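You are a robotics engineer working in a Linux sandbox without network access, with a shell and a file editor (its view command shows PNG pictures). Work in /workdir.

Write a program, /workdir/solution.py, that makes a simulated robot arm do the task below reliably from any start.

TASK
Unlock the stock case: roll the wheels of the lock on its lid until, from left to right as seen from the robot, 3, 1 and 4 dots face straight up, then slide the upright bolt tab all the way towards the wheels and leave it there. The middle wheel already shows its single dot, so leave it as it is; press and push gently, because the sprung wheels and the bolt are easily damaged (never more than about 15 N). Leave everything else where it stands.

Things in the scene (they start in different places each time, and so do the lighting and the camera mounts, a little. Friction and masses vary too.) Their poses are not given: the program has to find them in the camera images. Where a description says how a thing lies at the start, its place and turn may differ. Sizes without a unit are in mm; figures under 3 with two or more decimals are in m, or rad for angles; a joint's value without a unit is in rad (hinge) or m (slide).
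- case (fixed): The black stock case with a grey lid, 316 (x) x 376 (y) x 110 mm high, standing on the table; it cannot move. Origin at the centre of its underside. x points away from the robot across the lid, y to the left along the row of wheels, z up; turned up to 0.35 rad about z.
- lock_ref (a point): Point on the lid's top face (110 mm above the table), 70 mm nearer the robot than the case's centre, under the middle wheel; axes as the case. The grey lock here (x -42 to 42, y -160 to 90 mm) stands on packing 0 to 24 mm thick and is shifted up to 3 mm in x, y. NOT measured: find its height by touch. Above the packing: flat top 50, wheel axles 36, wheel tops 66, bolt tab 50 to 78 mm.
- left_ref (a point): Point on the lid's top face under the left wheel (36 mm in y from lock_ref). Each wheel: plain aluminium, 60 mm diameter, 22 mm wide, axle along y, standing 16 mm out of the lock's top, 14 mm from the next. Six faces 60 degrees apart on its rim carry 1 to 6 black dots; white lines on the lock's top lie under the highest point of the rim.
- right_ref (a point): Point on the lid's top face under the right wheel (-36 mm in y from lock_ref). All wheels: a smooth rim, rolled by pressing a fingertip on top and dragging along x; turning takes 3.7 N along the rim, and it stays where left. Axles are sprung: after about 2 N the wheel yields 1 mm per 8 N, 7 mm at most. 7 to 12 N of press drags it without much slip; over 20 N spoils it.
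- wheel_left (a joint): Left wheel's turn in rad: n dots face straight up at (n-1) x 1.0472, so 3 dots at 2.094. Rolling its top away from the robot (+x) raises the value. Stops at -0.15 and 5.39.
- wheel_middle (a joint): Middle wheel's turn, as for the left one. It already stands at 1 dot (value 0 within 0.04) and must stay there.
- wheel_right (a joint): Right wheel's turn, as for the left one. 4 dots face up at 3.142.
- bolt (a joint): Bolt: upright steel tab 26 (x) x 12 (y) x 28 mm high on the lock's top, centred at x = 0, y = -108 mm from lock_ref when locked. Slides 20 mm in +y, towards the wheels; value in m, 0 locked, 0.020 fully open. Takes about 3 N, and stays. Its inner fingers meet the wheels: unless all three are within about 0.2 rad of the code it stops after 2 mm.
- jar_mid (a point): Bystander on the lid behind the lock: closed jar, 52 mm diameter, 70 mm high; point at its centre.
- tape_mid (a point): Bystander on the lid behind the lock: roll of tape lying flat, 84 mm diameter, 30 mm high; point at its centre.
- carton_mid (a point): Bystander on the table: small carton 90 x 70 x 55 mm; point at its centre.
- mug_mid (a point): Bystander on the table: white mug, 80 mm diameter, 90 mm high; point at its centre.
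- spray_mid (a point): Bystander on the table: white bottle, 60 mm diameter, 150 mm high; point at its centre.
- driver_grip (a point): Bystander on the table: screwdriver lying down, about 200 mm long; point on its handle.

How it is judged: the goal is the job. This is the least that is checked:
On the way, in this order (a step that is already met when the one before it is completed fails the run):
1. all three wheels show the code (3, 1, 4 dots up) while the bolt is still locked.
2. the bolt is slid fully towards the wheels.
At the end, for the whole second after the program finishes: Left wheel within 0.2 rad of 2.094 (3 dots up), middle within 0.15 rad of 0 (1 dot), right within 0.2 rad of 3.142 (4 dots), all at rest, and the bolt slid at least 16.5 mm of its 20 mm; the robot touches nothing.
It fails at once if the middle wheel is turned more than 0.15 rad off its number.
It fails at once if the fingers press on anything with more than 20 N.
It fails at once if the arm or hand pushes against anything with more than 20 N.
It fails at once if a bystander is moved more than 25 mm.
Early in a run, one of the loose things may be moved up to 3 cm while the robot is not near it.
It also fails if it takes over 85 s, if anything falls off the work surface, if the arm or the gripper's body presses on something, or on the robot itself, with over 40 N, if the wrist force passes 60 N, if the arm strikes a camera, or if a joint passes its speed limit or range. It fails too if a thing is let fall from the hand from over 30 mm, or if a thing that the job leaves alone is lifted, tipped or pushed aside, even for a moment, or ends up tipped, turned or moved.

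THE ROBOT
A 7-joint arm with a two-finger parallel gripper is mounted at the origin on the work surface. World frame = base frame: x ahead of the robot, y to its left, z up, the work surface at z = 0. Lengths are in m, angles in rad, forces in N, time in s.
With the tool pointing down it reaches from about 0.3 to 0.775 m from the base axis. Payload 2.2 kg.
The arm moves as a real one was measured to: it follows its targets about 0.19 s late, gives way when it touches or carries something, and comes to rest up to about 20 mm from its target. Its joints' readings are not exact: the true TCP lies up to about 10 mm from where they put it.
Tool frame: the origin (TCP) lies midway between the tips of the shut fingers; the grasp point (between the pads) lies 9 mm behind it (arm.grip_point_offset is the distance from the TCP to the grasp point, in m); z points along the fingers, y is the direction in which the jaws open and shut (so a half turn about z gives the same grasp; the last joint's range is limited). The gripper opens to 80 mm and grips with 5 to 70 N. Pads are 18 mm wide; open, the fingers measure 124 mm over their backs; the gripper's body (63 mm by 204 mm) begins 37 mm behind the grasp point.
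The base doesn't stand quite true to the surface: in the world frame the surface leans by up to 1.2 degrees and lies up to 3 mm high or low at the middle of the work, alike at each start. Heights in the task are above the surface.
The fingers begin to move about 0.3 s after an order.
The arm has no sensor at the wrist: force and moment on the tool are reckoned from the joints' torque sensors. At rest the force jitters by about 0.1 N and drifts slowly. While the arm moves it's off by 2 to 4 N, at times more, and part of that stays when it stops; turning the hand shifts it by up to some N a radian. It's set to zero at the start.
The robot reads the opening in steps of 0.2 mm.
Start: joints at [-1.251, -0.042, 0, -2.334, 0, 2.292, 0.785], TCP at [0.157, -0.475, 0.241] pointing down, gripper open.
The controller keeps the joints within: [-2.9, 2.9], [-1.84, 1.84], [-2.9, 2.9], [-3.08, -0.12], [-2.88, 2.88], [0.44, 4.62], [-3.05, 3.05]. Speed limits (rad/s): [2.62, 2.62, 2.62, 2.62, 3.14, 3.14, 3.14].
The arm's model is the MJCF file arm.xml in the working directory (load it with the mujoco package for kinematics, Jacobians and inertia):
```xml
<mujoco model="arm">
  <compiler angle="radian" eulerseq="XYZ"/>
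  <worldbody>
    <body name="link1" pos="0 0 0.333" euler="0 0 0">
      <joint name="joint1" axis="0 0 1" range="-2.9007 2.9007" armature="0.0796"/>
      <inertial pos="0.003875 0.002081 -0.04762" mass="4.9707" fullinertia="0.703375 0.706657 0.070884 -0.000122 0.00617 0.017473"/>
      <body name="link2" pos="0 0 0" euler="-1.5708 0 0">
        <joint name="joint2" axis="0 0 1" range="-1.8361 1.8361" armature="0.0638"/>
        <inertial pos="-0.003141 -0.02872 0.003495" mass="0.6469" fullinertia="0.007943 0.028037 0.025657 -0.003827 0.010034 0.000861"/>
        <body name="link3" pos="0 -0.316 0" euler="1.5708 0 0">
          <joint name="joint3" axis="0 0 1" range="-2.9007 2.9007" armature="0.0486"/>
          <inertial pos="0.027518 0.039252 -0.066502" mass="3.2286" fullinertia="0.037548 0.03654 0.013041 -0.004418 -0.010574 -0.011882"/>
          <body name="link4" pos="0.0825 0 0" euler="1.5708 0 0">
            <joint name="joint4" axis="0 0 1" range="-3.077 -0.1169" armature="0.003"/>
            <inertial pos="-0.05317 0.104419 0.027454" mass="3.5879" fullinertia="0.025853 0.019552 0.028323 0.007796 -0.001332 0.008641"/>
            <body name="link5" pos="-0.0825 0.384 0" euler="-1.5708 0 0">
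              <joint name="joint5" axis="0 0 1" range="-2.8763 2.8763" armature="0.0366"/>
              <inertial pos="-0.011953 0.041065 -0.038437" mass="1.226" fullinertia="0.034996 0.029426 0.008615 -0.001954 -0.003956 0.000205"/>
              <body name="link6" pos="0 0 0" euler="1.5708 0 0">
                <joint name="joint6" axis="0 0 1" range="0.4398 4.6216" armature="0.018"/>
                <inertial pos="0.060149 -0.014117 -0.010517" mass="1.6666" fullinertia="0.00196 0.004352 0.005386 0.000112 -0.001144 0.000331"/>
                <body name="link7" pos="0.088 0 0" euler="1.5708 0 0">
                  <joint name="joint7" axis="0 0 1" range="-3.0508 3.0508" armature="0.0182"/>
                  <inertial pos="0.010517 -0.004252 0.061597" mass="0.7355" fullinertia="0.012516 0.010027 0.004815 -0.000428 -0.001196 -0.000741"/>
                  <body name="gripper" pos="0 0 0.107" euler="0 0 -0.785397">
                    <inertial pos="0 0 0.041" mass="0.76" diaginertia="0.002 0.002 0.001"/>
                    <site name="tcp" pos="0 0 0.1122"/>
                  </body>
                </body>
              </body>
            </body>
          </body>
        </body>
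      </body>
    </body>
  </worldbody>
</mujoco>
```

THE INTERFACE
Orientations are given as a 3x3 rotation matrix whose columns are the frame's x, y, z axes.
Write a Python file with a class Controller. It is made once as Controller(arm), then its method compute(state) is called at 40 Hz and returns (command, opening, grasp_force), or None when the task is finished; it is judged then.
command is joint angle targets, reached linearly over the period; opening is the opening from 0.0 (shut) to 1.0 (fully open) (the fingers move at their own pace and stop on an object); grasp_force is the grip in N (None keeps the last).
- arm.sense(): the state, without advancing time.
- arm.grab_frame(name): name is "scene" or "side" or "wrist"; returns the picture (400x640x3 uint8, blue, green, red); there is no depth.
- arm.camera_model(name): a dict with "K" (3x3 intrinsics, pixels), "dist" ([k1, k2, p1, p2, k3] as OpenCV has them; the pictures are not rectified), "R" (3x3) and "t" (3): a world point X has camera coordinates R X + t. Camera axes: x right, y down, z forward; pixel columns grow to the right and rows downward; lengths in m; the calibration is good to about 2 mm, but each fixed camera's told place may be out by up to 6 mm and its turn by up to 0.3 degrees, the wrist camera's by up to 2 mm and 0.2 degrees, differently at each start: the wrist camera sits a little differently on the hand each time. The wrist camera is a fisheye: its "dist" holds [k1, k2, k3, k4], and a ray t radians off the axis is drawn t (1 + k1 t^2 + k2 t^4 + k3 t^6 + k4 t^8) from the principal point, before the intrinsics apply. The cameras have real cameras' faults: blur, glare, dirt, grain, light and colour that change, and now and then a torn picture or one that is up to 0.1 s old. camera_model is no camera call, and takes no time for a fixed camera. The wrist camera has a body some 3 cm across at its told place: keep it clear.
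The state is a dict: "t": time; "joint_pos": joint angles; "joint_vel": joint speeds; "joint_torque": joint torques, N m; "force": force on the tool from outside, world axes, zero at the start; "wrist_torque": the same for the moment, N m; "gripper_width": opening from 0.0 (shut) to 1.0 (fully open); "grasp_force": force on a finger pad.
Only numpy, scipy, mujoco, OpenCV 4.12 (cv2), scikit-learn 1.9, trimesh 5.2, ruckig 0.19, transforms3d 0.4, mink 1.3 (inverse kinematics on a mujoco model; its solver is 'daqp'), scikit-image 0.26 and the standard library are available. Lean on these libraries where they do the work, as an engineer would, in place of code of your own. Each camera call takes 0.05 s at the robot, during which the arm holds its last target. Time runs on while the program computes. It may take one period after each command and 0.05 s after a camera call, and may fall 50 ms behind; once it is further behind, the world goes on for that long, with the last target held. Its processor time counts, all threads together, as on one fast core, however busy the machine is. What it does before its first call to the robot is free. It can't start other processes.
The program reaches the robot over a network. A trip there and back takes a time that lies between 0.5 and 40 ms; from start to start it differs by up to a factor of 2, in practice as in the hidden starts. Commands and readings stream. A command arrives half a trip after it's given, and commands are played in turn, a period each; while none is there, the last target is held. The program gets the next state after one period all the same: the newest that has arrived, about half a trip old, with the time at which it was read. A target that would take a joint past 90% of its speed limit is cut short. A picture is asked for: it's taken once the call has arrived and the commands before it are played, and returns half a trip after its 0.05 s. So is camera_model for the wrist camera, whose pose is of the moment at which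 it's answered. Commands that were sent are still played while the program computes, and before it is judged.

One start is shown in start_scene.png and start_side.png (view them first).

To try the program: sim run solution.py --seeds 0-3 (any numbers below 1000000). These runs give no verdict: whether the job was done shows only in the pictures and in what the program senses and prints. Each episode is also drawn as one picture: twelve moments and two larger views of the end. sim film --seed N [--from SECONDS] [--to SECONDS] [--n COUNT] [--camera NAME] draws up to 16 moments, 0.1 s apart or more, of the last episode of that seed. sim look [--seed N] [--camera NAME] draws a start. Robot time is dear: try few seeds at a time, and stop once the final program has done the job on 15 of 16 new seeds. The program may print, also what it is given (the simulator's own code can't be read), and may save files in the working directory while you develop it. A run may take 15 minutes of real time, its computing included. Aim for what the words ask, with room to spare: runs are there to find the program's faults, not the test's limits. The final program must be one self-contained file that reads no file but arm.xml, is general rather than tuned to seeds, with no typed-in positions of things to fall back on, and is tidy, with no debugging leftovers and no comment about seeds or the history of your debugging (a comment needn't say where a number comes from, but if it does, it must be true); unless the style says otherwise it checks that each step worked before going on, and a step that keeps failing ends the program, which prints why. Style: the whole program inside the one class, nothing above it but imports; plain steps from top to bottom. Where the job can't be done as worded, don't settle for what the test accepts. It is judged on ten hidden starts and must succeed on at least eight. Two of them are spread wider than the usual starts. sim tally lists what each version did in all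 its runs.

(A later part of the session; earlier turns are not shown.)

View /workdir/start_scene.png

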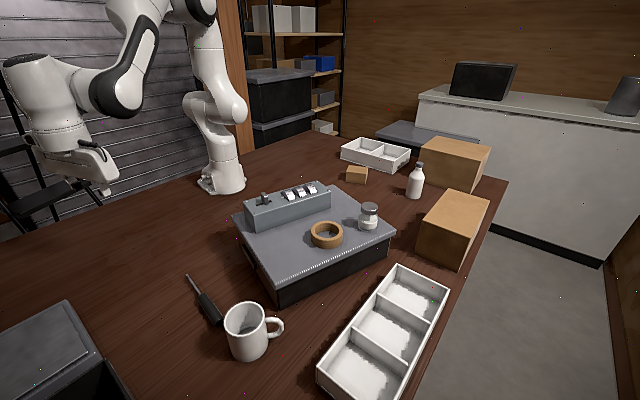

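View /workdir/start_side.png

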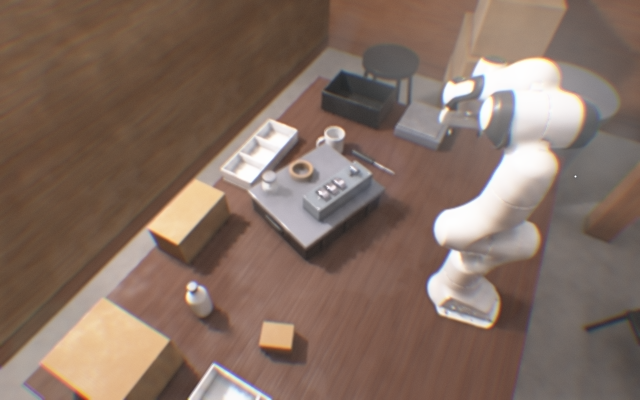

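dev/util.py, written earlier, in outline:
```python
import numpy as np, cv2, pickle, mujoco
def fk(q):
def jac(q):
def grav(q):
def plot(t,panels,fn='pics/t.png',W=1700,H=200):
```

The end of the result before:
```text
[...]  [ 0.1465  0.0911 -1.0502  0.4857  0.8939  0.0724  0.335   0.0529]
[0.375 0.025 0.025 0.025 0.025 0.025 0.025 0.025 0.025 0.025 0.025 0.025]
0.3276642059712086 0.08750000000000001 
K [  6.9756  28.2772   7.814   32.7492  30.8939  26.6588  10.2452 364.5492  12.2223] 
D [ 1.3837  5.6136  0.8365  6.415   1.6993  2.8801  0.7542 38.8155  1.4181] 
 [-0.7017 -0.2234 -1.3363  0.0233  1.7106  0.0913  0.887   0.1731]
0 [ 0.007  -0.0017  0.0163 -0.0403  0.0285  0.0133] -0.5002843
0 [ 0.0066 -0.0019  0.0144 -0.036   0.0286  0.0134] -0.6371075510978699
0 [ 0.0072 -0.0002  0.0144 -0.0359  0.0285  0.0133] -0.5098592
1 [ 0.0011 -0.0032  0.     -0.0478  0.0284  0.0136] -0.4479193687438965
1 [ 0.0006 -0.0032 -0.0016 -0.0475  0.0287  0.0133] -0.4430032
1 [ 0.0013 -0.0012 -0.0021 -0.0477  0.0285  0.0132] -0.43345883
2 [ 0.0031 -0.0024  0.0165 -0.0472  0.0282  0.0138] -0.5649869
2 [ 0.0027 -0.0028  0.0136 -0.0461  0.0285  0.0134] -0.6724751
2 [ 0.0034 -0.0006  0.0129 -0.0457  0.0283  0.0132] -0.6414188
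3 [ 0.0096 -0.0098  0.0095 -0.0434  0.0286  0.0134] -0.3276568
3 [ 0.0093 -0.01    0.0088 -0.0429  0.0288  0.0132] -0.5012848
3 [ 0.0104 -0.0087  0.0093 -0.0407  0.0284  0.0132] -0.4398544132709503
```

```bash
cd /workdir; cat > solution.py <<'E'
from collections import deque

import cv2
import mink
import mujoco
import numpy as np
from scipy.ndimage import map_coordinates
from scipy.optimize import minimize
from scipy.spatial.transform import Rotation


class Controller:
    """Dials 3-1-4 on the case's lock with the shut fingertips, then slides the bolt open.

    Positions near the lock are in the lock's frame: axes as the case, origin on the lock's
    flat top under the middle wheel. Steps are generators that yield one joint target a period.
    """

    PERIOD = 0.025
    GRIP = 40.0

    # The case and its lock.
    LID_HEIGHT = 0.110
    LID_HALF = (0.158, 0.188)
    LOCK_ON_LID = np.array([-0.070, 0.0, 0.062])  # on packing of middling thickness
    WHEEL_Y = {"left": 0.036, "middle": 0.0, "right": -0.036}
    FACE = np.pi / 3
    CODE = {"left": 2 * FACE, "middle": 0.0, "right": 3 * FACE}
    RADIUS = 0.030
    AXLE_Z = -0.014
    SLOT_HALF = (0.0285, 0.0133)
    TAB_BACK_Y = -0.114
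    TAB_TOP = 0.028
    BOLT_TRAVEL = 0.020

    # The fingertips and how they are used.
    TIP_HALF = (0.008, 0.009)
    CLEAR_Z = 0.042  # clears the wheels and the tab
    PRESS = 9.0
    MAX_STROKE = 0.034
    DIAL_TOLERANCE = 0.07

    class Failure(Exception):
        """A step could not be done."""

    def __init__(self, arm):
        self.arm = arm
        self.model = mujoco.MjModel.from_xml_path("arm.xml")
        self.data = mujoco.MjData(self.model)
        self.ik = mink.Configuration(self.model)
        self.tcp_task = mink.FrameTask("tcp", "site", position_cost=1.0, orientation_cost=1.0)
        self.elbow_task = mink.PostureTask(self.model, cost=[0, 0, 0.1, 0, 0, 0, 0])
        self.elbow_task.set_target(np.zeros(7))
        self.rim_angles = np.arange(360) * np.pi / 180
        self.rim_across = np.linspace(-0.009, 0.009, 37)
        self.dot_map, self.groove_map = self.draw_rim()
        self.forces = deque(maxlen=4)
        self.force_zero = np.zeros(3)
        self.steps = self.job()

    def compute(self, state):
        self.state = state
        self.forces.append(state["force"])
        target = next(self.steps, None)
        return None if target is None else (target, 0.0, self.GRIP)

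    # ------------------------------------------------------------------ the job

    def job(self):
        try:
            self.find_case()
            yield from self.swing_over_lock()
            yield from self.find_lock()
            yield from self.dial("left")
            yield from self.dial("right")
            yield from self.open_bolt()
            print("Done: the code is set and the bolt is open.")
        except self.Failure as reason:
            print(f"Stopped: {reason}.")

    def find_case(self):
        """Match the lid's outline in the two fixed cameras, both mapped onto the lid's plane."""
        cell, size = 0.004, 300
        grid = (np.arange(size) - size / 2) * cell
        middle = np.array([0.55, 0.0, self.LID_HEIGHT])  # of the searched 1.2 m square
        plane = middle + np.stack(np.meshgrid(grid, grid, [0.0], indexing="ij"), -1).reshape(-1, 3)
        a, b = (round(half / cell) for half in self.LID_HALF)
        for _ in range(3):
            views = []
            for name in ("scene", "side"):
                blue = self.arm.grab_frame(name)[:, :, 0].astype(np.float32)
                pixels = self.project(self.arm.camera_model(name), plane, fisheye=False)
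                views.append(self.sample(np.log(cv2.GaussianBlur(blue, (0, 0), 1.0) + 20), pixels))
            views = np.stack(views, -1).reshape(size, size, 2)
            matches = []
            for yaw in np.arange(-0.9, 0.9, 0.025):
                turn = cv2.getRotationMatrix2D((size / 2, size / 2), -np.degrees(yaw), 1.0)
                turned = cv2.warpAffine(views, turn, (size, size), borderMode=cv2.BORDER_REPLICATE)
                rise_x, rise_y = (np.tanh(cv2.Sobel(turned, -1, *d)) for d in ((0, 1), (1, 0)))
                rise_x = cv2.blur(rise_x[..., 0] + rise_x[..., 1], (2 * b, 3))
                rise_y = cv2.blur(rise_y[..., 0] + rise_y[..., 1], (3, 2 * a))
                score = (rise_x[:-2 * a, b:-b] - rise_x[2 * a:, b:-b]
                         + rise_y[a:-a, :-2 * b] - rise_y[a:-a, 2 * b:]) / 8
                i, j = np.unravel_index(score.argmax(), score.shape)
                matches.append((score[i, j], yaw, grid[i + a], grid[j + b]))
            score, yaw, x, y = max(matches)
            self.note("case", score, yaw, x, y)
            if score > 0.3:
                axes = self.yaw_matrix(yaw)
                self.lock = np.append(middle + axes @ ([x, y, 0.0] + self.LOCK_ON_LID), yaw)
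                return
        raise self.Failure("the fixed cameras do not show the case")

    def swing_over_lock(self):
        start = self.state["joint_pos"]
        self.ik.update(start)
        self.goal = np.array([-0.055, 0.0, 0.15])
        end = self.solve_ik(self.goal, iterations=30)
        for share in self.ramp(2.4):
            yield start + share * (end - start)
        self.recent_goals = deque([self.goal], maxlen=8)
        self.trim = np.zeros(3)

    def find_lock(self):
        yield from self.look(0.0, height=0.08, search=0.03)

    def dial(self, wheel):
        """Read the wheel and roll it, in turns, until it shows its number."""
        for _ in range(8):
            angles = yield from self.look(self.WHEEL_Y[wheel])
            turn = self.CODE[wheel] - angles[wheel]
            if abs(turn) < self.DIAL_TOLERANCE:
                return
            strokes = int(np.ceil(abs(turn) * self.RADIUS / self.MAX_STROKE))
            yield from self.roll(wheel, turn * self.RADIUS / strokes)
        raise self.Failure(f"the {wheel} wheel does not settle on its number")

    def roll(self, wheel, distance):
        """One stroke: press on the wheel, drag its rim the signed distance along x, let go."""
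        way = np.sign(distance)
        start = np.array([-distance / 2, self.WHEEL_Y[wheel], 0.0])
        above = start + [0.0, 0.0, self.rim_height(start[0]) + 0.010]
        yield from self.move([*start[:2], 0.032])
        yield from self.move(above)
        yield from self.settle()

        # Feel for the rim and build up the press.
        self.mark("press")
        self.force_zero = np.mean(self.forces, axis=0)
        while self.force()[2] < self.PRESS - 1.0:
            if self.tip()[2] < above[2] - 0.020 or self.trim[2] < -0.045:
                yield from self.lift()
                raise self.Failure(f"the fingers do not meet the {wheel} wheel")
            yield self.servo(press=self.PRESS)

        # Drag, slowing towards the end, until the fingertip has covered the distance.
        self.mark("drag")
        end = self.tip()[0] + distance
        base = self.goal[2] - self.rim_height(self.tip()[0])
        while (left := way * (end - self.tip()[0])) > 0.0005:
            if way * self.trim[0] > 0.02 or np.linalg.norm(self.force()) > 15.0:
                break
            speed = np.clip(2.0 * left, 0.005, 0.018)
            x = self.goal[0] + way * speed * self.PERIOD
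            self.goal = np.array([x, start[1], base + self.rim_height(self.tip()[0])])
            yield self.servo(press=self.PRESS)

        # Take the pull off before the press, so that the wheel stays where it is.
        self.mark("relax")
        self.rest_at_tip(axis=0)
        for _ in range(8):
            yield self.servo(press=self.PRESS)
        yield from self.lift()

    def open_bolt(self):
        """Push the tab from behind until it stands against its stop."""
        yield from self.look(-0.06)
        behind = self.TAB_BACK_Y - self.TIP_HALF[1] - 0.012
        yield from self.move([0.0, behind, self.CLEAR_Z + 0.004])
        yield from self.settle()
        yield from self.move([0.0, behind, 0.014])
        yield from self.settle()
        self.mark("push")
        self.force_zero = np.mean(self.forces, axis=0)
        while -self.force()[1] < 9.0 and self.goal[1] + self.trim[1] - self.tip()[1] < 0.022:
            self.goal = self.goal + [0.0, 0.010 * self.PERIOD, 0.0]
            self.trim[1] = 0.0
            yield self.servo()
        self.note("bolt", self.tip(), self.force())
        self.mark("back")
        self.rest_at_tip(axis=1)
        yield from self.move(self.goal - [0.0, 0.008, 0.0])
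        yield from self.lift()
        yield from self.look(-0.06)

    # ------------------------------------------------------------------ seeing the lock

    def look(self, y, height=CLEAR_Z, search=0.006):
        """Hold the wrist camera over the lock at y, update the lock's pose and read the wheels.

        Two pictures must agree; if they do not, or are unclear, another viewpoint is tried.
        """
        for dx, dy in ((0.0, 0.0), (-0.02, 0.012), (0.012, -0.012), (-0.035, -0.01)):
            self.mark("look")
            yield from self.move([-0.05 + dx, y + dy, height])
            yield from self.settle(tolerance=0.004)
            earlier = None
            for _ in range(3):
                picture = self.arm.grab_frame("wrist")
                camera = self.arm.camera_model("wrist")
                gray = np.log(cv2.GaussianBlur(picture.mean(axis=2), (0, 0), 0.6) + 10)
                pose, contrast = self.fit_slots(gray, camera, search)
                readings = {name: self.read_wheel(gray, camera, pose, name) for name in self.CODE}
                self.note("look", self.state["t"], pose, contrast, readings)
                yield self.servo()
                if contrast < 0.2 or min(lead for _, lead in readings.values()) < 0.1:
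                    continue
                angles = np.array([angle for angle, _ in readings.values()])
                if (earlier is not None and np.abs(angles - earlier[1]).max() < 0.06
                        and np.abs(pose - earlier[0])[:3].max() < 0.002):
                    self.set_lock((pose + earlier[0]) / 2)
                    return dict(zip(readings, (angles + earlier[1]) / 2))
                earlier = pose, angles
        raise self.Failure("the wrist camera gives no clear view of the wheels")

    def fit_slots(self, gray, camera, search):
        """The lock's pose (x, y, z, yaw) that best puts the wheels' dark slots on the picture."""
        camera_y = self.to_lock(-camera["R"].T @ camera["t"])[1]
        length, width = self.SLOT_HALF
        edges, outwards = [], []
        for y in self.WHEEL_Y.values():
            for side in (-1, 1):
                edges += [(side * length, y + u, 0) for u in np.linspace(-0.010, 0.010, 7)]
                outwards += [(side, 0, 0)] * 7
                if side * (camera_y - y) > 0.0:  # the other side hides behind the wheel
                    along = np.linspace(-0.026, 0.026, 9)
                else:
                    along = (-0.026, 0.026)
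                edges += [(u, y + side * width, 0) for u in along]
                outwards += [(0, side, 0)] * len(along)
        edges, outwards = np.array(edges), np.array(outwards)

        def contrast(poses, gap):
            pairs = np.concatenate([edges + gap * outwards, edges - gap * outwards])
            poses = np.atleast_2d(poses)
            points = pairs @ self.yaw_matrix(poses[:, 3]).transpose(0, 2, 1) + poses[:, None, :3]
            outside, inside = np.split(self.sample(gray, self.project(camera, points)), 2, axis=1)
            return np.tanh(2 * (outside - inside)).mean(axis=1)

        def span(reach, step):
            return np.arange(-round(reach / step), round(reach / step) + 1) * step

        shifts = np.meshgrid(span(search, 0.003), span(search, 0.003), span(search * 0.8, 0.012),
                             span(search * 2, 0.06))
        poses = self.lock + np.stack(shifts, -1).reshape(-1, 4)
        pose = poses[contrast(poses, 0.002).argmax()]
        for gap in (0.0015, 0.0008):
            simplex = pose + np.vstack([np.zeros(4), np.diag([1, 1, 3, 15]) * gap])
            fit = minimize(lambda p: -contrast(p, gap)[0], pose, method="Nelder-Mead",
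                           options={"initial_simplex": simplex, "xatol": 3e-4, "fatol": 1e-3})
            pose = fit.x
        return pose, -fit.fun

    def draw_rim(self):
        """Maps of the dots and of the grooves on the unrolled rim of a wheel that stands at 0."""
        corners = [(1, 1), (-1, -1), (1, -1), (-1, 1)]
        faces = [[(0, 0)], corners[:2], corners[:2] + [(0, 0)], corners, corners + [(0, 0)],
                 corners + [(0, 1), (0, -1)]]
        angle, across = np.meshgrid(self.rim_angles, self.rim_across, indexing="ij")
        dots, grooves = np.zeros(angle.shape), np.zeros(angle.shape)
        for n, face in enumerate(faces):
            along = ((angle + n * self.FACE + np.pi) % (2 * np.pi) - np.pi) * self.RADIUS
            for i, j in face:
                dots += np.hypot(along - 0.0052 * i, across - 0.006 * j) < 0.0021
            for i in (-1, 0, 1):
                grooves += abs(along - self.FACE / 2 * self.RADIUS - 0.0024 * i) < 0.0005
        dots, grooves = (cv2.GaussianBlur(m, (0, 0), 1.0) for m in (dots, grooves))
        return dots - dots.mean(axis=1, keepdims=True), grooves.mean(axis=1)

    def read_wheel(self, gray, camera, pose, wheel):
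        """The wheel's turn, and by how much its match leads the best match of another face."""
        camera_at = self.to_lock(-camera["R"].T @ camera["t"])
        facing = round(np.degrees(np.arctan2(camera_at[0], camera_at[2] - self.AXLE_Z)))
        rows = np.arange(max(facing - 58, -54), min(facing + 58, 54) + 1)
        angle, across = np.meshgrid(np.radians(rows), self.rim_across, indexing="ij")
        rim = np.stack([self.RADIUS * np.sin(angle), self.WHEEL_Y[wheel] + across,
                        self.RADIUS * np.cos(angle) + self.AXLE_Z], -1)
        rim = self.sample(gray, self.project(camera, rim @ self.yaw_matrix(pose[3]).T + pose[:3]))

        # Darkness against the bare metal nearby, which takes out shading and glare.
        dark = np.tanh(2 * cv2.morphologyEx(rim, cv2.MORPH_BLACKHAT, np.ones((15, 1))))
        shown = (rows - np.arange(360)[:, None]) % 360
        dots = self.correlation(self.dot_map[shown], dark - dark.mean(axis=1, keepdims=True))
        grooves = self.correlation(self.groove_map[shown], np.percentile(dark, 20, axis=1))
        match = dots + 0.3 * grooves
        best = match.argmax()
        rival = np.roll(match, -best)[20:-20].max()
        turn = self.rim_angles[best]
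        return (turn if turn < 5.75 else turn - 2 * np.pi), match[best] - rival

    @staticmethod
    def correlation(candidates, seen):
        candidates = candidates.reshape(len(candidates), -1)
        candidates = candidates - candidates.mean(axis=1, keepdims=True)
        seen = seen.ravel() - seen.mean()
        return candidates @ seen / (np.linalg.norm(candidates, axis=1) * np.linalg.norm(seen) + 1e-9)

    @staticmethod
    def project(camera, points, fisheye=True):
        """Pixels (column, row) of world points."""
        x, y, z = np.moveaxis(points @ camera["R"].T + camera["t"], -1, 0)
        k = camera["dist"]
        if fisheye:
            radius = np.hypot(x, y) + 1e-12
            off_axis = np.arctan2(radius, z)
            scale = off_axis * np.polyval([*k[::-1], 1.0], off_axis ** 2) / radius
        else:
            scale = np.polyval([k[4], k[1], k[0], 1.0], np.minimum((x * x + y * y) / z ** 2, 1.0)) / z
        (fx, _, cx), (_, fy, cy) = camera["K"][:2]
        return fx * x * scale + cx, fy * y * scale + cy

    @staticmethod
    def sample(picture, pixels):
        return map_coordinates(picture, pixels[::-1], order=1, mode="nearest")

    # ------------------------------------------------------------------ moving the hand

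    def move(self, end, speed=0.08):
        """A straight, smooth move of the fingertip through free air."""
        start = self.goal
        for share in self.ramp(0.35 + np.linalg.norm(end - start) / speed * 0.7):
            self.goal = start + share * (end - start)
            yield self.servo()

    def settle(self, tolerance=0.002):
        for tick in range(60):
            yield self.servo()
            still = np.abs(self.state["joint_vel"]).max() < 0.015
            if tick >= 8 and still and np.abs(self.tip() - self.goal).max() < tolerance:
                return

    def lift(self):
        """Ease off whatever the fingers touch and rise clear of the lock."""
        self.mark("lift")
        self.rest_at_tip(axis=2)
        yield from self.move([*self.goal[:2], self.CLEAR_Z])

    def rest_at_tip(self, axis):
        """Stop leaning along one axis: aim at where the fingertip is."""
        self.goal = self.goal.copy()
        self.goal[axis] = self.tip()[axis]
        self.trim[axis] = 0.0
        self.recent_goals = deque([self.goal], maxlen=8)

    def servo(self, press=None):
        """The joint target for this period.

        The arm is soft and sticks, so its miss against the goal of 0.2 s ago is fed back.
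        With a press given, z is fed back from the force instead.
        """
        self.recent_goals.append(self.goal)
        miss = self.recent_goals[0] - self.tip()
        rate = 3.0 * miss
        if press is not None:
            miss[2] = 0.0
            rate[2] = np.clip(0.004 * (self.force()[2] - press), -0.014, 0.04)
        self.trim = self.trim + rate * self.PERIOD
        return self.solve_ik(self.goal + self.trim + 0.5 * miss)

    def solve_ik(self, position, iterations=2):
        """Joints that put the fingertip at a position, pointing down, the jaws along y."""
        axes = self.yaw_matrix(self.lock[3])
        down = mink.SO3.from_matrix(axes @ np.diag([1.0, -1.0, -1.0]))
        self.tcp_task.set_target(
            mink.SE3.from_rotation_and_translation(down, axes @ position + self.lock[:3]))
        for _ in range(iterations):
            step = mink.solve_ik(self.ik, [self.tcp_task, self.elbow_task], 1.0, "daqp", 1e-4)
            self.ik.integrate_inplace(step, 1.0)
        return self.ik.q

    def ramp(self, duration):
        """A minimum-jerk rise from 0 to 1, one value a period."""
        u = np.linspace(0.0, 1.0, round(duration / self.PERIOD) + 1)[1:]
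        return u ** 3 * (10 - 15 * u + 6 * u ** 2)

    def set_lock(self, pose):
        """Take a new pose for the lock's frame without shifting the goal in the world."""
        goal = self.yaw_matrix(self.lock[3]) @ self.goal + self.lock[:3]
        self.lock = pose
        self.goal = self.to_lock(goal)
        self.recent_goals = deque([self.goal], maxlen=8)

    def rim_height(self, x):
        """The height at which the flat fingertip, centred at x, touches a wheel."""
        overhang = np.clip(abs(x) - self.TIP_HALF[0], 0.0, 0.02)
        return self.AXLE_Z + np.sqrt(self.RADIUS ** 2 - overhang ** 2)

    def tip(self):
        self.data.qpos[:] = self.state["joint_pos"]
        mujoco.mj_kinematics(self.model, self.data)
        return self.to_lock(self.data.site("tcp").xpos)

    def force(self):
        return (np.mean(self.forces, axis=0) - self.force_zero) @ self.yaw_matrix(self.lock[3])

    def to_lock(self, point):
        return (point - self.lock[:3]) @ self.yaw_matrix(self.lock[3])

    @staticmethod
    def yaw_matrix(yaw):
        return Rotation.from_rotvec(np.multiply.outer(yaw, [0.0, 0.0, 1.0])).as_matrix()

    def note(self, *a): pass
    def mark(self, *a): pass
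E
cat > dev/offline.py <<'E'
import sys,time; sys.path[:0]=['.','dev']
from util import *
import solution
for fn in sys.argv[1:]:
    o=pickle.load(open(fn,'rb')); F=o['frames']; D={f['name']:f for f in F}
    class A:
        def grab_frame(s,n): return D[n]['im']
        def camera_model(s,n): return D[n]['cam']
    c=solution.Controller(A()); c.note=print; t=time.process_time(); c.find_case(); print('T',time.process_time()-t); l0=c.lock
    for k,f in enumerate([f for f in F if f['name']=='wrist']):
        t=time.process_time()
        g=np.log(cv2.GaussianBlur(f['im'].mean(axis=2),(0,0),0.6)+10)
        p,s=c.fit_slots(g,f['cam'],0.03 if k<2 else 0.006)
        r=np.array([c.read_wheel(g,f['cam'],p,n) for n in c.CODE]); print(k,p-l0,round(s,2),r[:,0],r[:,1],'T %.2f'%(time.process_time()-t))
        if k: c.lock=p
E
OMP_NUM_THREADS=1 python dev/offline.py data/p1_*.pkl
```

```text
case 0.5957074 -0.17499999999999938 0.008 0.028
T 0.10475164000000003
0 [ 0.007  -0.0016  0.0158 -0.0402] 0.56 [2.4435 0.0175 2.0944] [0.1748 0.1791 0.1719] T 0.21
1 [ 0.0067 -0.0018  0.0146 -0.0372] 0.73 [2.4609 0.     2.0944] [0.2375 0.1688 0.1777] T 0.17
2 [ 0.0071 -0.0001  0.0142 -0.0358] 0.58 [2.4609 0.0175 2.0944] [0.2004 0.2582 0.2109] T 0.04
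case 0.68963563 -0.3249999999999995 0.0 0.012
T 0.12863395
0 [ 0.0011 -0.003  -0.0008 -0.0478] 0.54 [2.6354 0.0175 2.1293] [0.1803 0.1898 0.1478] T 0.19
1 [ 0.0007 -0.0032 -0.0012 -0.048 ] 0.53 [2.618  0.0175 2.1293] [0.2048 0.202  0.1764] T 0.17
2 [ 0.0014 -0.0012 -0.0021 -0.0473] 0.52 [2.618  0.0175 2.1293] [0.2375 0.258  0.1588] T 0.05
case 0.6742248 -0.12499999999999933 -0.048 -0.04
T 0.10988033999999991
0 [ 0.0028 -0.0022  0.014  -0.0492] 0.67 [2.4609 0.     2.4609] [0.2282 0.2247 0.2199] T 0.15
1 [ 0.0027 -0.0026  0.0132 -0.0466] 0.82 [2.4609 0.     2.4609] [0.2237 0.2595 0.2193] T 0.13
2 [ 0.0032 -0.0006  0.0123 -0.0448] 0.79 [ 2.4609 -0.0175  2.4435] [0.2107 0.1976 0.2035] T 0.04
case 0.6152511 -0.4499999999999996 0.004 -0.016
T 0.10492476999999978
0 [ 0.0097 -0.0098  0.0096 -0.045 ] 0.4 [3.4558 0.0175 2.0246] [0.0049 0.2238 0.2263] T 0.16
1 [ 0.0094 -0.01    0.0095 -0.0418] 0.58 [0.9948 0.     2.0071] [0.2769 0.267  0.2982] T 0.15
2 [ 0.0101 -0.0086  0.0087 -0.0376] 0.52 [0.9948 0.0175 2.0071] [0.1451 0.238  0.2603] T 0.05
```

```bash
cd /workdir; cat > dev/tail.py <<'E'

import pickle, os
Base=Controller
class Tap:
    def __init__(s,arm,fr): s.a=arm; s.fr=fr
    def grab_frame(s,n):
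        im=s.a.grab_frame(n); s.fr.append(dict(name=n,im=im)); return im
    def camera_model(s,n):
        c=s.a.camera_model(n); s.fr[-1]['cam']=c; s.fr[-1]['lock']=getattr(s.c,'lock',None); s.fr[-1]['t']=s.c.state['t']; return c
class Controller(Base):
    def __init__(s,arm):
        np.set_printoptions(precision=4,suppress=True,linewidth=200)
        s.frames=[]; s.log=[]; s.tag=''; tap=Tap(arm,s.frames); tap.c=s; Base.__init__(s,tap)
    def note(s,*a):
        if a[0]=='look': print('look %.1f'%a[1],a[2],'%.2f'%a[3],' '.join('%.2f(%.2f)'%v for v in a[4].values()))
        else: print(*a)
    def mark(s,t):
        s.tag=t
    def compute(s,state):
        r=Base.compute(s,state)
        if r is None:
            fn='data/r_%.4f_%.4f.pkl'%tuple(abs(s.frames[0]['cam']['t'][:2])); print(fn)
            pickle.dump(dict(log=s.log,frames=s.frames),open(fn,'wb'))
        elif hasattr(s,'trim'): s.log.append(dict(state,cmd=r[0].copy(),tag=s.tag,tip=s.tip(),goal=s.goal.copy(),trim=s.trim.copy(),F=s.force(),lock=s.lock))
        return r
E
cat > dev/go.sh <<'E'
cat solution.py dev/tail.py > dev/dbg.py; sim run dev/dbg.py --seeds $1
E
cat > dev/pl.py <<'E'
import sys; sys.path.insert(0,'dev')
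from util import *
L=pickle.load(open(sys.argv[1],'rb'))['log']
a,b=(float(x) for x in sys.argv[2:4]) if len(sys.argv)>2 else (0,99)
L=[l for l in L if a<=l['t']<=b]; g=lambda k:np.array([l[k] for l in L]); t=g('t'); tip=g('tip')*1e3; goal=g('goal')*1e3
plot(t,[('x',np.c_[tip[:,0],goal[:,0]]),('y',np.c_[tip[:,1],goal[:,1]]),('z',np.minimum(np.c_[tip[:,2],goal[:,2]],50)),('miss',np.clip(goal-tip,-10,10)),('trim',g('trim')*1e3),('F',g('F'))],H=230)
last=None
for l in L:
    if l['tag']!=last: print('%.2f'%l['t'],l['tag'],(l['tip']*1e3).round(1),l['F'].round(1),(l['trim']*1e3).round(1)); last=l['tag']
E
sh dev/go.sh 1
```

```text
seed 1: ran (47.79 s, 0.51 s of it while the program computed)
  peaks (forces smoothed over 0.04 s; joint_speed as a share of its limit): {'wrist_N': 13.9, 'joint_speed': 0.4}
  printed:
    case 0.5957074 -0.17499999999999938 0.008 0.028
    look 4.3 [ 0.5005  0.0369  0.1871 -0.2113] 0.64 2.46(0.21) 0.02(0.25) 2.09(0.18)
    look 4.6 [ 0.5004  0.0369  0.187  -0.2102] 0.64 2.46(0.21) 0.02(0.24) 2.09(0.14)
    look 6.0 [ 0.4991  0.0381  0.1862 -0.2132] 0.74 2.46(0.22) 0.02(0.27) 2.11(0.20)
    look 6.1 [ 0.499   0.0382  0.1861 -0.2114] 0.76 2.46(0.22) 0.02(0.26) 2.11(0.20)
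    look 14.6 [ 0.4997  0.0377  0.1863 -0.2121] 0.74 2.01(0.28) 0.02(0.24) 2.09(0.22)
    look 14.7 [ 0.4991  0.038   0.1862 -0.2121] 0.75 2.01(0.28) 0.02(0.22) 2.11(0.17)
    look 23.0 [ 0.4992  0.0378  0.186  -0.2124] 0.75 2.11(0.17) 0.02(0.23) 2.09(0.19)
    look 23.1 [ 0.4989  0.0377  0.1858 -0.2111] 0.75 2.11(0.20) 0.02(0.25) 2.09(0.18)
    look 24.4 [ 0.5015  0.0365  0.1861 -0.2099] 0.54 2.13(0.23) 0.02(0.23) 2.09(0.16)
    look 24.5 [ 0.5016  0.0365  0.1861 -0.2111] 0.55 2.11(0.23) 0.02(0.25) 2.11(0.16)
    look 33.9 [ 0.5019  0.0363  0.1866 -0.2095] 0.55 2.11(0.18) 0.02(0.24) 3.18(0.15)
    look 34.0 [ 0.5017  0.0364  0.1866 -0.2101] 0.56 2.13(0.22) 0.02(0.24) 3.18(0.15)
    look 35.2 [ 0.5023  0.0363  0.186  -0.2072] 0.51 2.13(0.17) 0.02(0.28) 3.18(0.18)
    look 35.2 [ 0.5024  0.0365  0.1858 -0.2094] 0.51 2.13(0.22) 0.02(0.28) 3.18(0.17)
    bolt [ 0.0003 -0.1085  0.0147] [ 1.3988 -9.1585 -1.3922]
    look 46.3 [ 0.5026  0.036   0.1858 -0.2087] 0.54 2.13(0.22) 0.02(0.24) 3.18(0.14)
    look 46.3 [ 0.5025  0.036   0.1863 -0.2095] 0.54 2.13(0.18) 0.02(0.25) 3.18(0.15)
    Done: the code is set and the bolt is open.
    data/r_0.3876_0.0990.pkl
seed 1 drawn, picture: /workdir/pics/film_6_1.png
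1 run
```

```bash
cd /workdir; python dev/pl.py data/r_0.3876_0.0990.pkl; python - <<'E'
import pickle,cv2,numpy as np
o=pickle.load(open('data/r_0.3876_0.0990.pkl','rb')); w=[x['im'] for x in o['frames'] if x['name']=='wrist']
cv2.imwrite('pics/t2.png',np.vstack([cv2.resize(w[i][80:280,140:480],None,fx=3,fy=3,interpolation=cv2.INTER_CUBIC) for i in (-3,-1)]))
E
```

View /workdir/pics/t.png

View /workdir/pics/t2.png

```text
2.62 look [-45.7   0.3 143.4] [ 0.7  4.3 -0.6] [-0.7 -0.   0.5]
8.30 press [ 6.7 35.2 26.3] [0. 0. 0.] [-4.9 -0.9  7.4]
10.72 drag [ 5.  35.8 14.6] [-3.5 -1.4  8. ] [  2.4   2.9 -23.5]
11.80 relax [-6.1 35.7 14.1] [ 3.5 -3.6  6.7] [  0.    3.3 -23.6]
12.00 lift [-9.4 35.6 13.8] [-1.1 -4.2  7.4] [1.7 3.6 0. ]
12.60 look [-1.5 38.5 28.3] [-0.8  0.5 -0.6] [2.4 2.5 7.1]
16.98 press [-0.5 35.3 26. ] [0. 0. 0.] [-4.4 -0.6  6.9]
19.18 drag [-1.9 35.8 14.6] [-2.4 -2.9  8.1] [  1.8   2.8 -21.8]
20.23 relax [ 0.3 36.  14.4] [-3.  -4.9  8.5] [  0.    3.2 -23.3]
20.43 lift [ 1.4 36.  14.2] [-1.7 -3.7  8.3] [-0.6  3.1  0. ]
21.03 look [ 1.3 37.9 27.2] [ 1.5  0.6 -1.2] [-2.9  2.2  8.8]
26.91 press [-14.7 -36.6  24.8] [0. 0. 0.] [-3.8 -1.4  6.5]
29.31 drag [-15.7 -36.2  12.2] [-3.   0.2  8.1] [  1.3   2.7 -25.2]
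31.16 relax [ 14.9 -34.8  13.4] [-3.5 -0.9  8.1] [  0.   -0.1 -23.8]
31.36 lift [ 15.8 -34.8  13. ] [-2.8 -1.7  9.2] [-0.5 -0.9  0. ]
31.96 look [ 15.  -34.9  27.3] [-1.   1.4 -1.2] [-1.6 -2.9  8.9]
39.13 push [   1.6 -135.    12.6] [0. 0. 0.] [2.7 0.  5.4]
43.01 back [   0.3 -108.5   14.7] [ 1.4 -9.2 -1.4] [-10.7   0.    6.8]
43.43 lift [  -3.  -110.1   13.3] [-0.2 -0.1 -1.2] [-9.1 -1.3  0. ]
44.03 look [  -0.4 -117.    30. ] [-0.2 -1.  -0.9] [-3.3 -3.  10.7]
```

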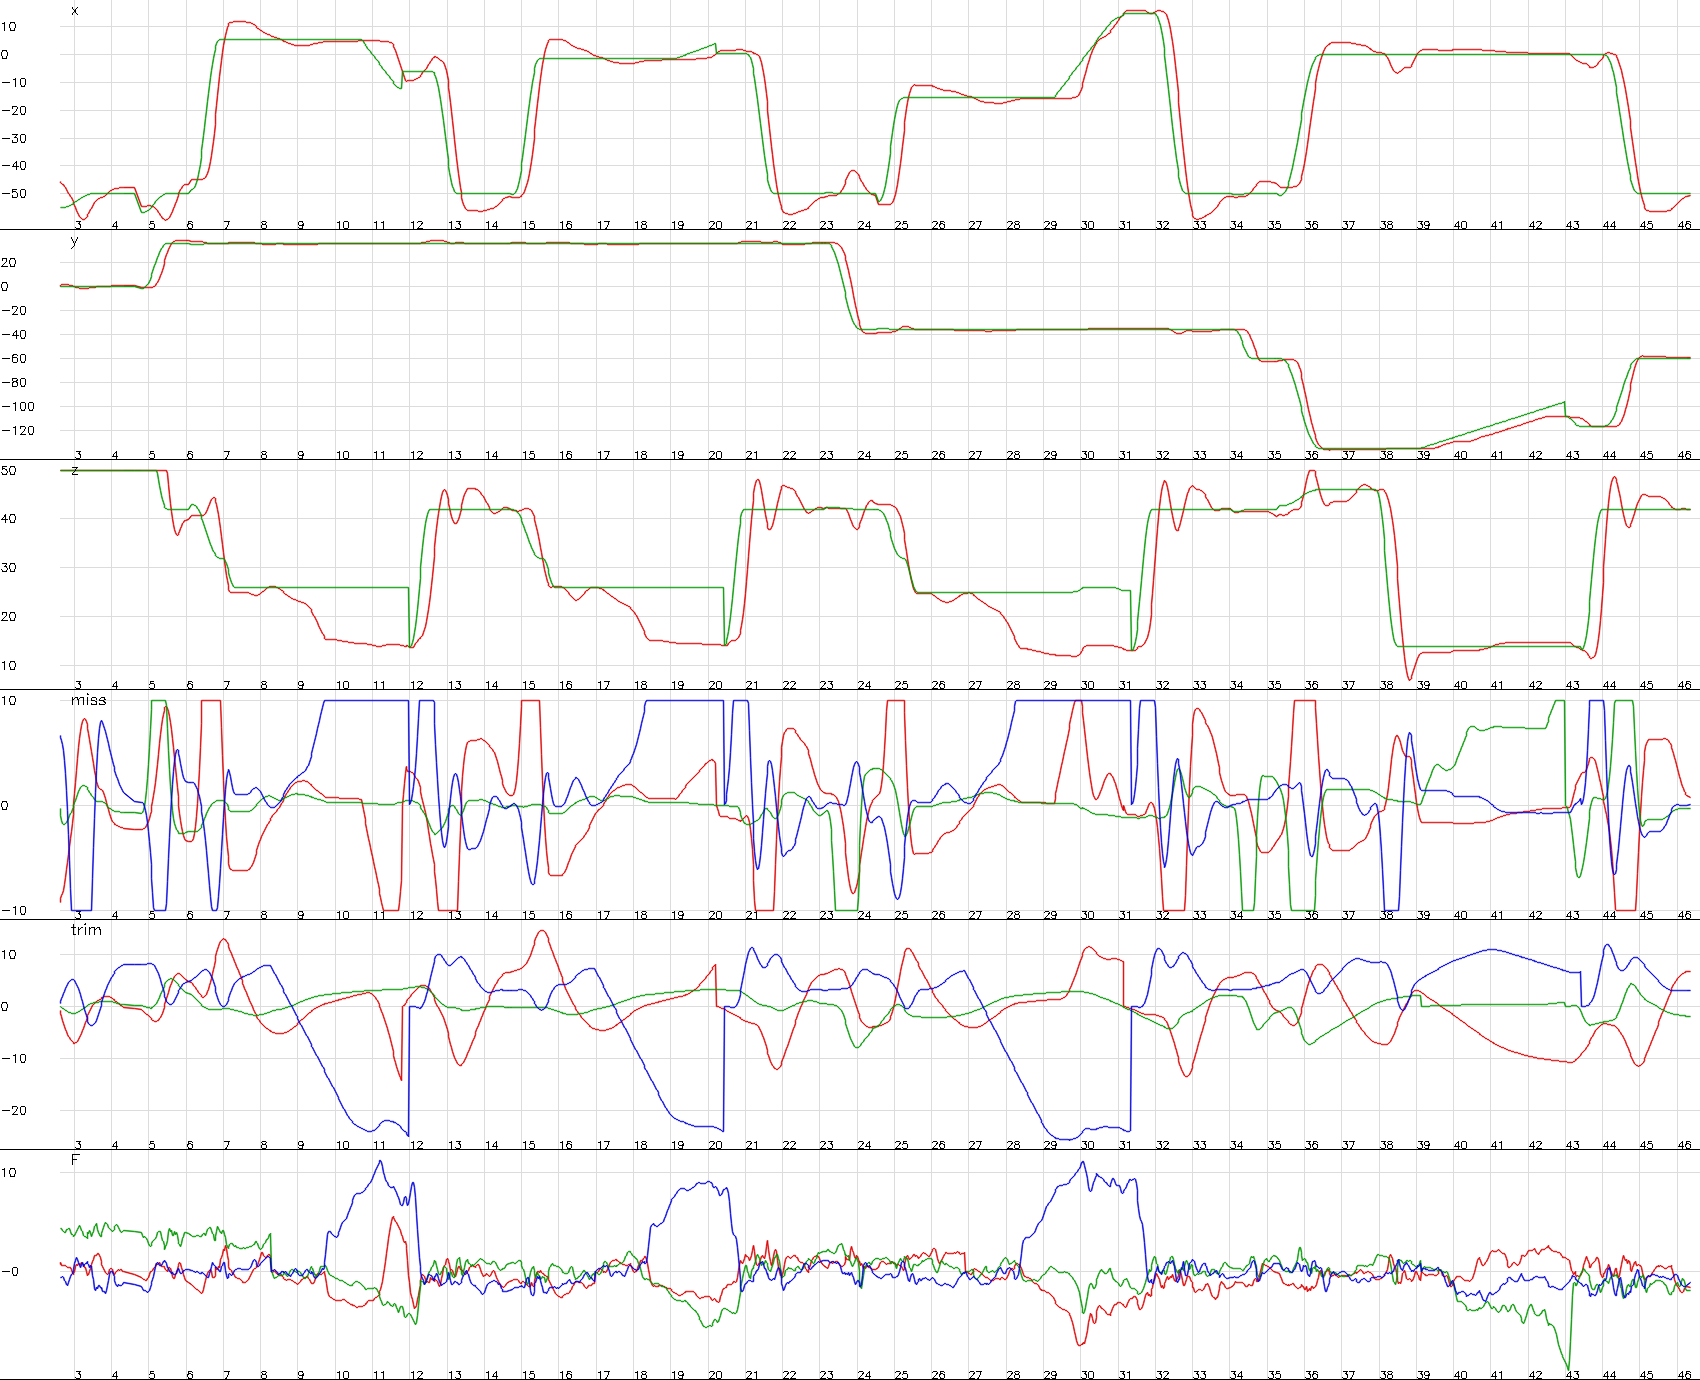

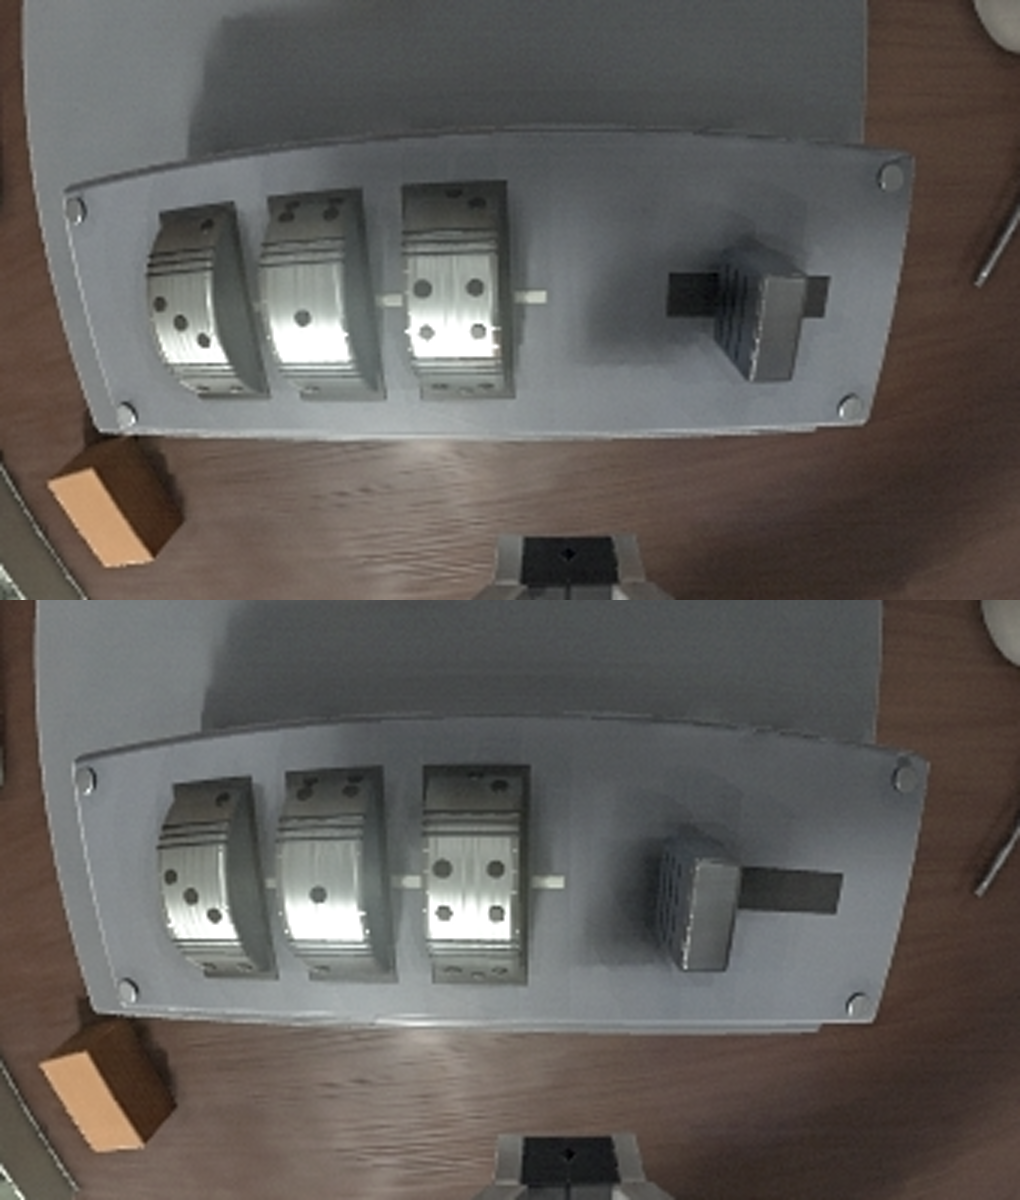

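```bash
cd /workdir; cat > dev/surr.py <<'E'
import sys; sys.path[:0]=['.','dev']
from util import *
KQ=np.array([40,30,50,25,35,25,10.]); DQ=np.array([4,6,5,5,3,2,1.]); KX=np.array([400,400,400,15,15,15.]); DX=np.array([37,37,37,2,2,2.])
def build(extra='',tip=''):
    x=open('arm.xml').read().replace('<worldbody>','<option timestep="0.0025" gravity="0 0 0" integrator="implicitfast" cone="elliptic" impratio="5" noslip_iterations="3"/><worldbody>'+extra).replace('<site name="tcp"','<site name="fl"/>'+tip+'<site name="tcp"')
    return mujoco.MjModel.from_xml_string(x)
class Plant:
    def __init__(s,x,q0,M=None):
        s.m=M or build(); s.d=mujoco.MjData(s.m); s.x=x; s.o=s.m.joint('joint1').dofadr[0]; s.i=slice(s.o,s.o+7)
        s.m.dof_frictionloss[s.i]=np.abs(x[:7]); s.m.dof_armature[s.i]=0.03+abs(x[19]); s.m.dof_damping[s.i]=DQ*x[16]
        s.d.qpos[s.i]=q0; mujoco.mj_forward(s.m,s.d); s.J=np.zeros((6,s.m.nv))
    def step(s,cmdf,t0,n=10):
        x=s.x; mujoco.mj_jacSite(s.m,s.d,s.J[:3],s.J[3:],0); J=s.J[:,s.i]
        K=np.diag(KQ)*x[14]+J.T@(KX[:,None]*J)*x[15]; D=J.T@(DX[:,None]*J)*x[17]
        C=cmdf(t0+np.arange(n)*.0025-x[18])
        for c in C:
            s.d.qfrc_applied[s.i]=K@(c-s.d.qpos[s.i])-D@s.d.qvel[s.i]+x[7:14]; mujoco.mj_step(s.m,s.d)
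if __name__=='__main__':
    from scipy.optimize import least_squares
    from scipy.interpolate import interp1d
    L=pickle.load(open('data/r_0.3876_0.0990.pkl','rb'))['log']; g=lambda k:np.array([l[k] for l in L]); t=g('t'); q=g('joint_pos'); c=g('cmd')
    gap=np.flatnonzero(np.diff(t)>0.03); tt=np.insert(t,gap+1,t[gap+1]-0.025); cc=np.insert(c,gap+1,c[gap],0); f=interp1d(tt,cc,axis=0,fill_value='extrapolate')
    M=build(); J=jac(q[400])[:3]
    def res(x):
        out=[]
        for a,b in ((4.2,9.5),(14.4,18.1),(22.8,28.1),(33.7,39.8)):
            i=np.searchsorted(t,a); P=Plant(x,q[i],M); T=np.arange(t[i],b,.025); Q=[]
            for t0 in T: Q.append(P.d.qpos.copy()); P.step(f,t0)
            e=np.array(Q)-interp1d(t,q,axis=0)(T); out+=[(e@J.T).ravel()*1e3,e.ravel()*200]
        return np.concatenate(out+[(x[14:18]-1)*5])
    x0=np.r_[.6,1.2,.7,1.2,.8,.6,.4,0,0,0,-.6,0,0,0,1,1,1,1,.06,.1]
    print(np.std(res(x0)))
    r=least_squares(lambda y:res(y-1),x0+1,diff_step=0.01,max_nfev=15); print(r.x-1,np.std(r.fun)); np.save('dev/x.npy',r.x-1)
E
time OMP_NUM_THREADS=1 python dev/surr.py
```

```text
2.1214945669297305
[ 1.0348  1.1299  1.41    0.9248  0.8     0.7258  0.5481  0.4933  1.4843 -0.8547 -1.0337 -0.1237  0.11    0.0184  0.9803  1.0168  1.0645  1.0192  0.0982  0.0366] 0.17565526144717808

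real	0m29.988s
user	0m29.644s
sys	0m0.171s
```

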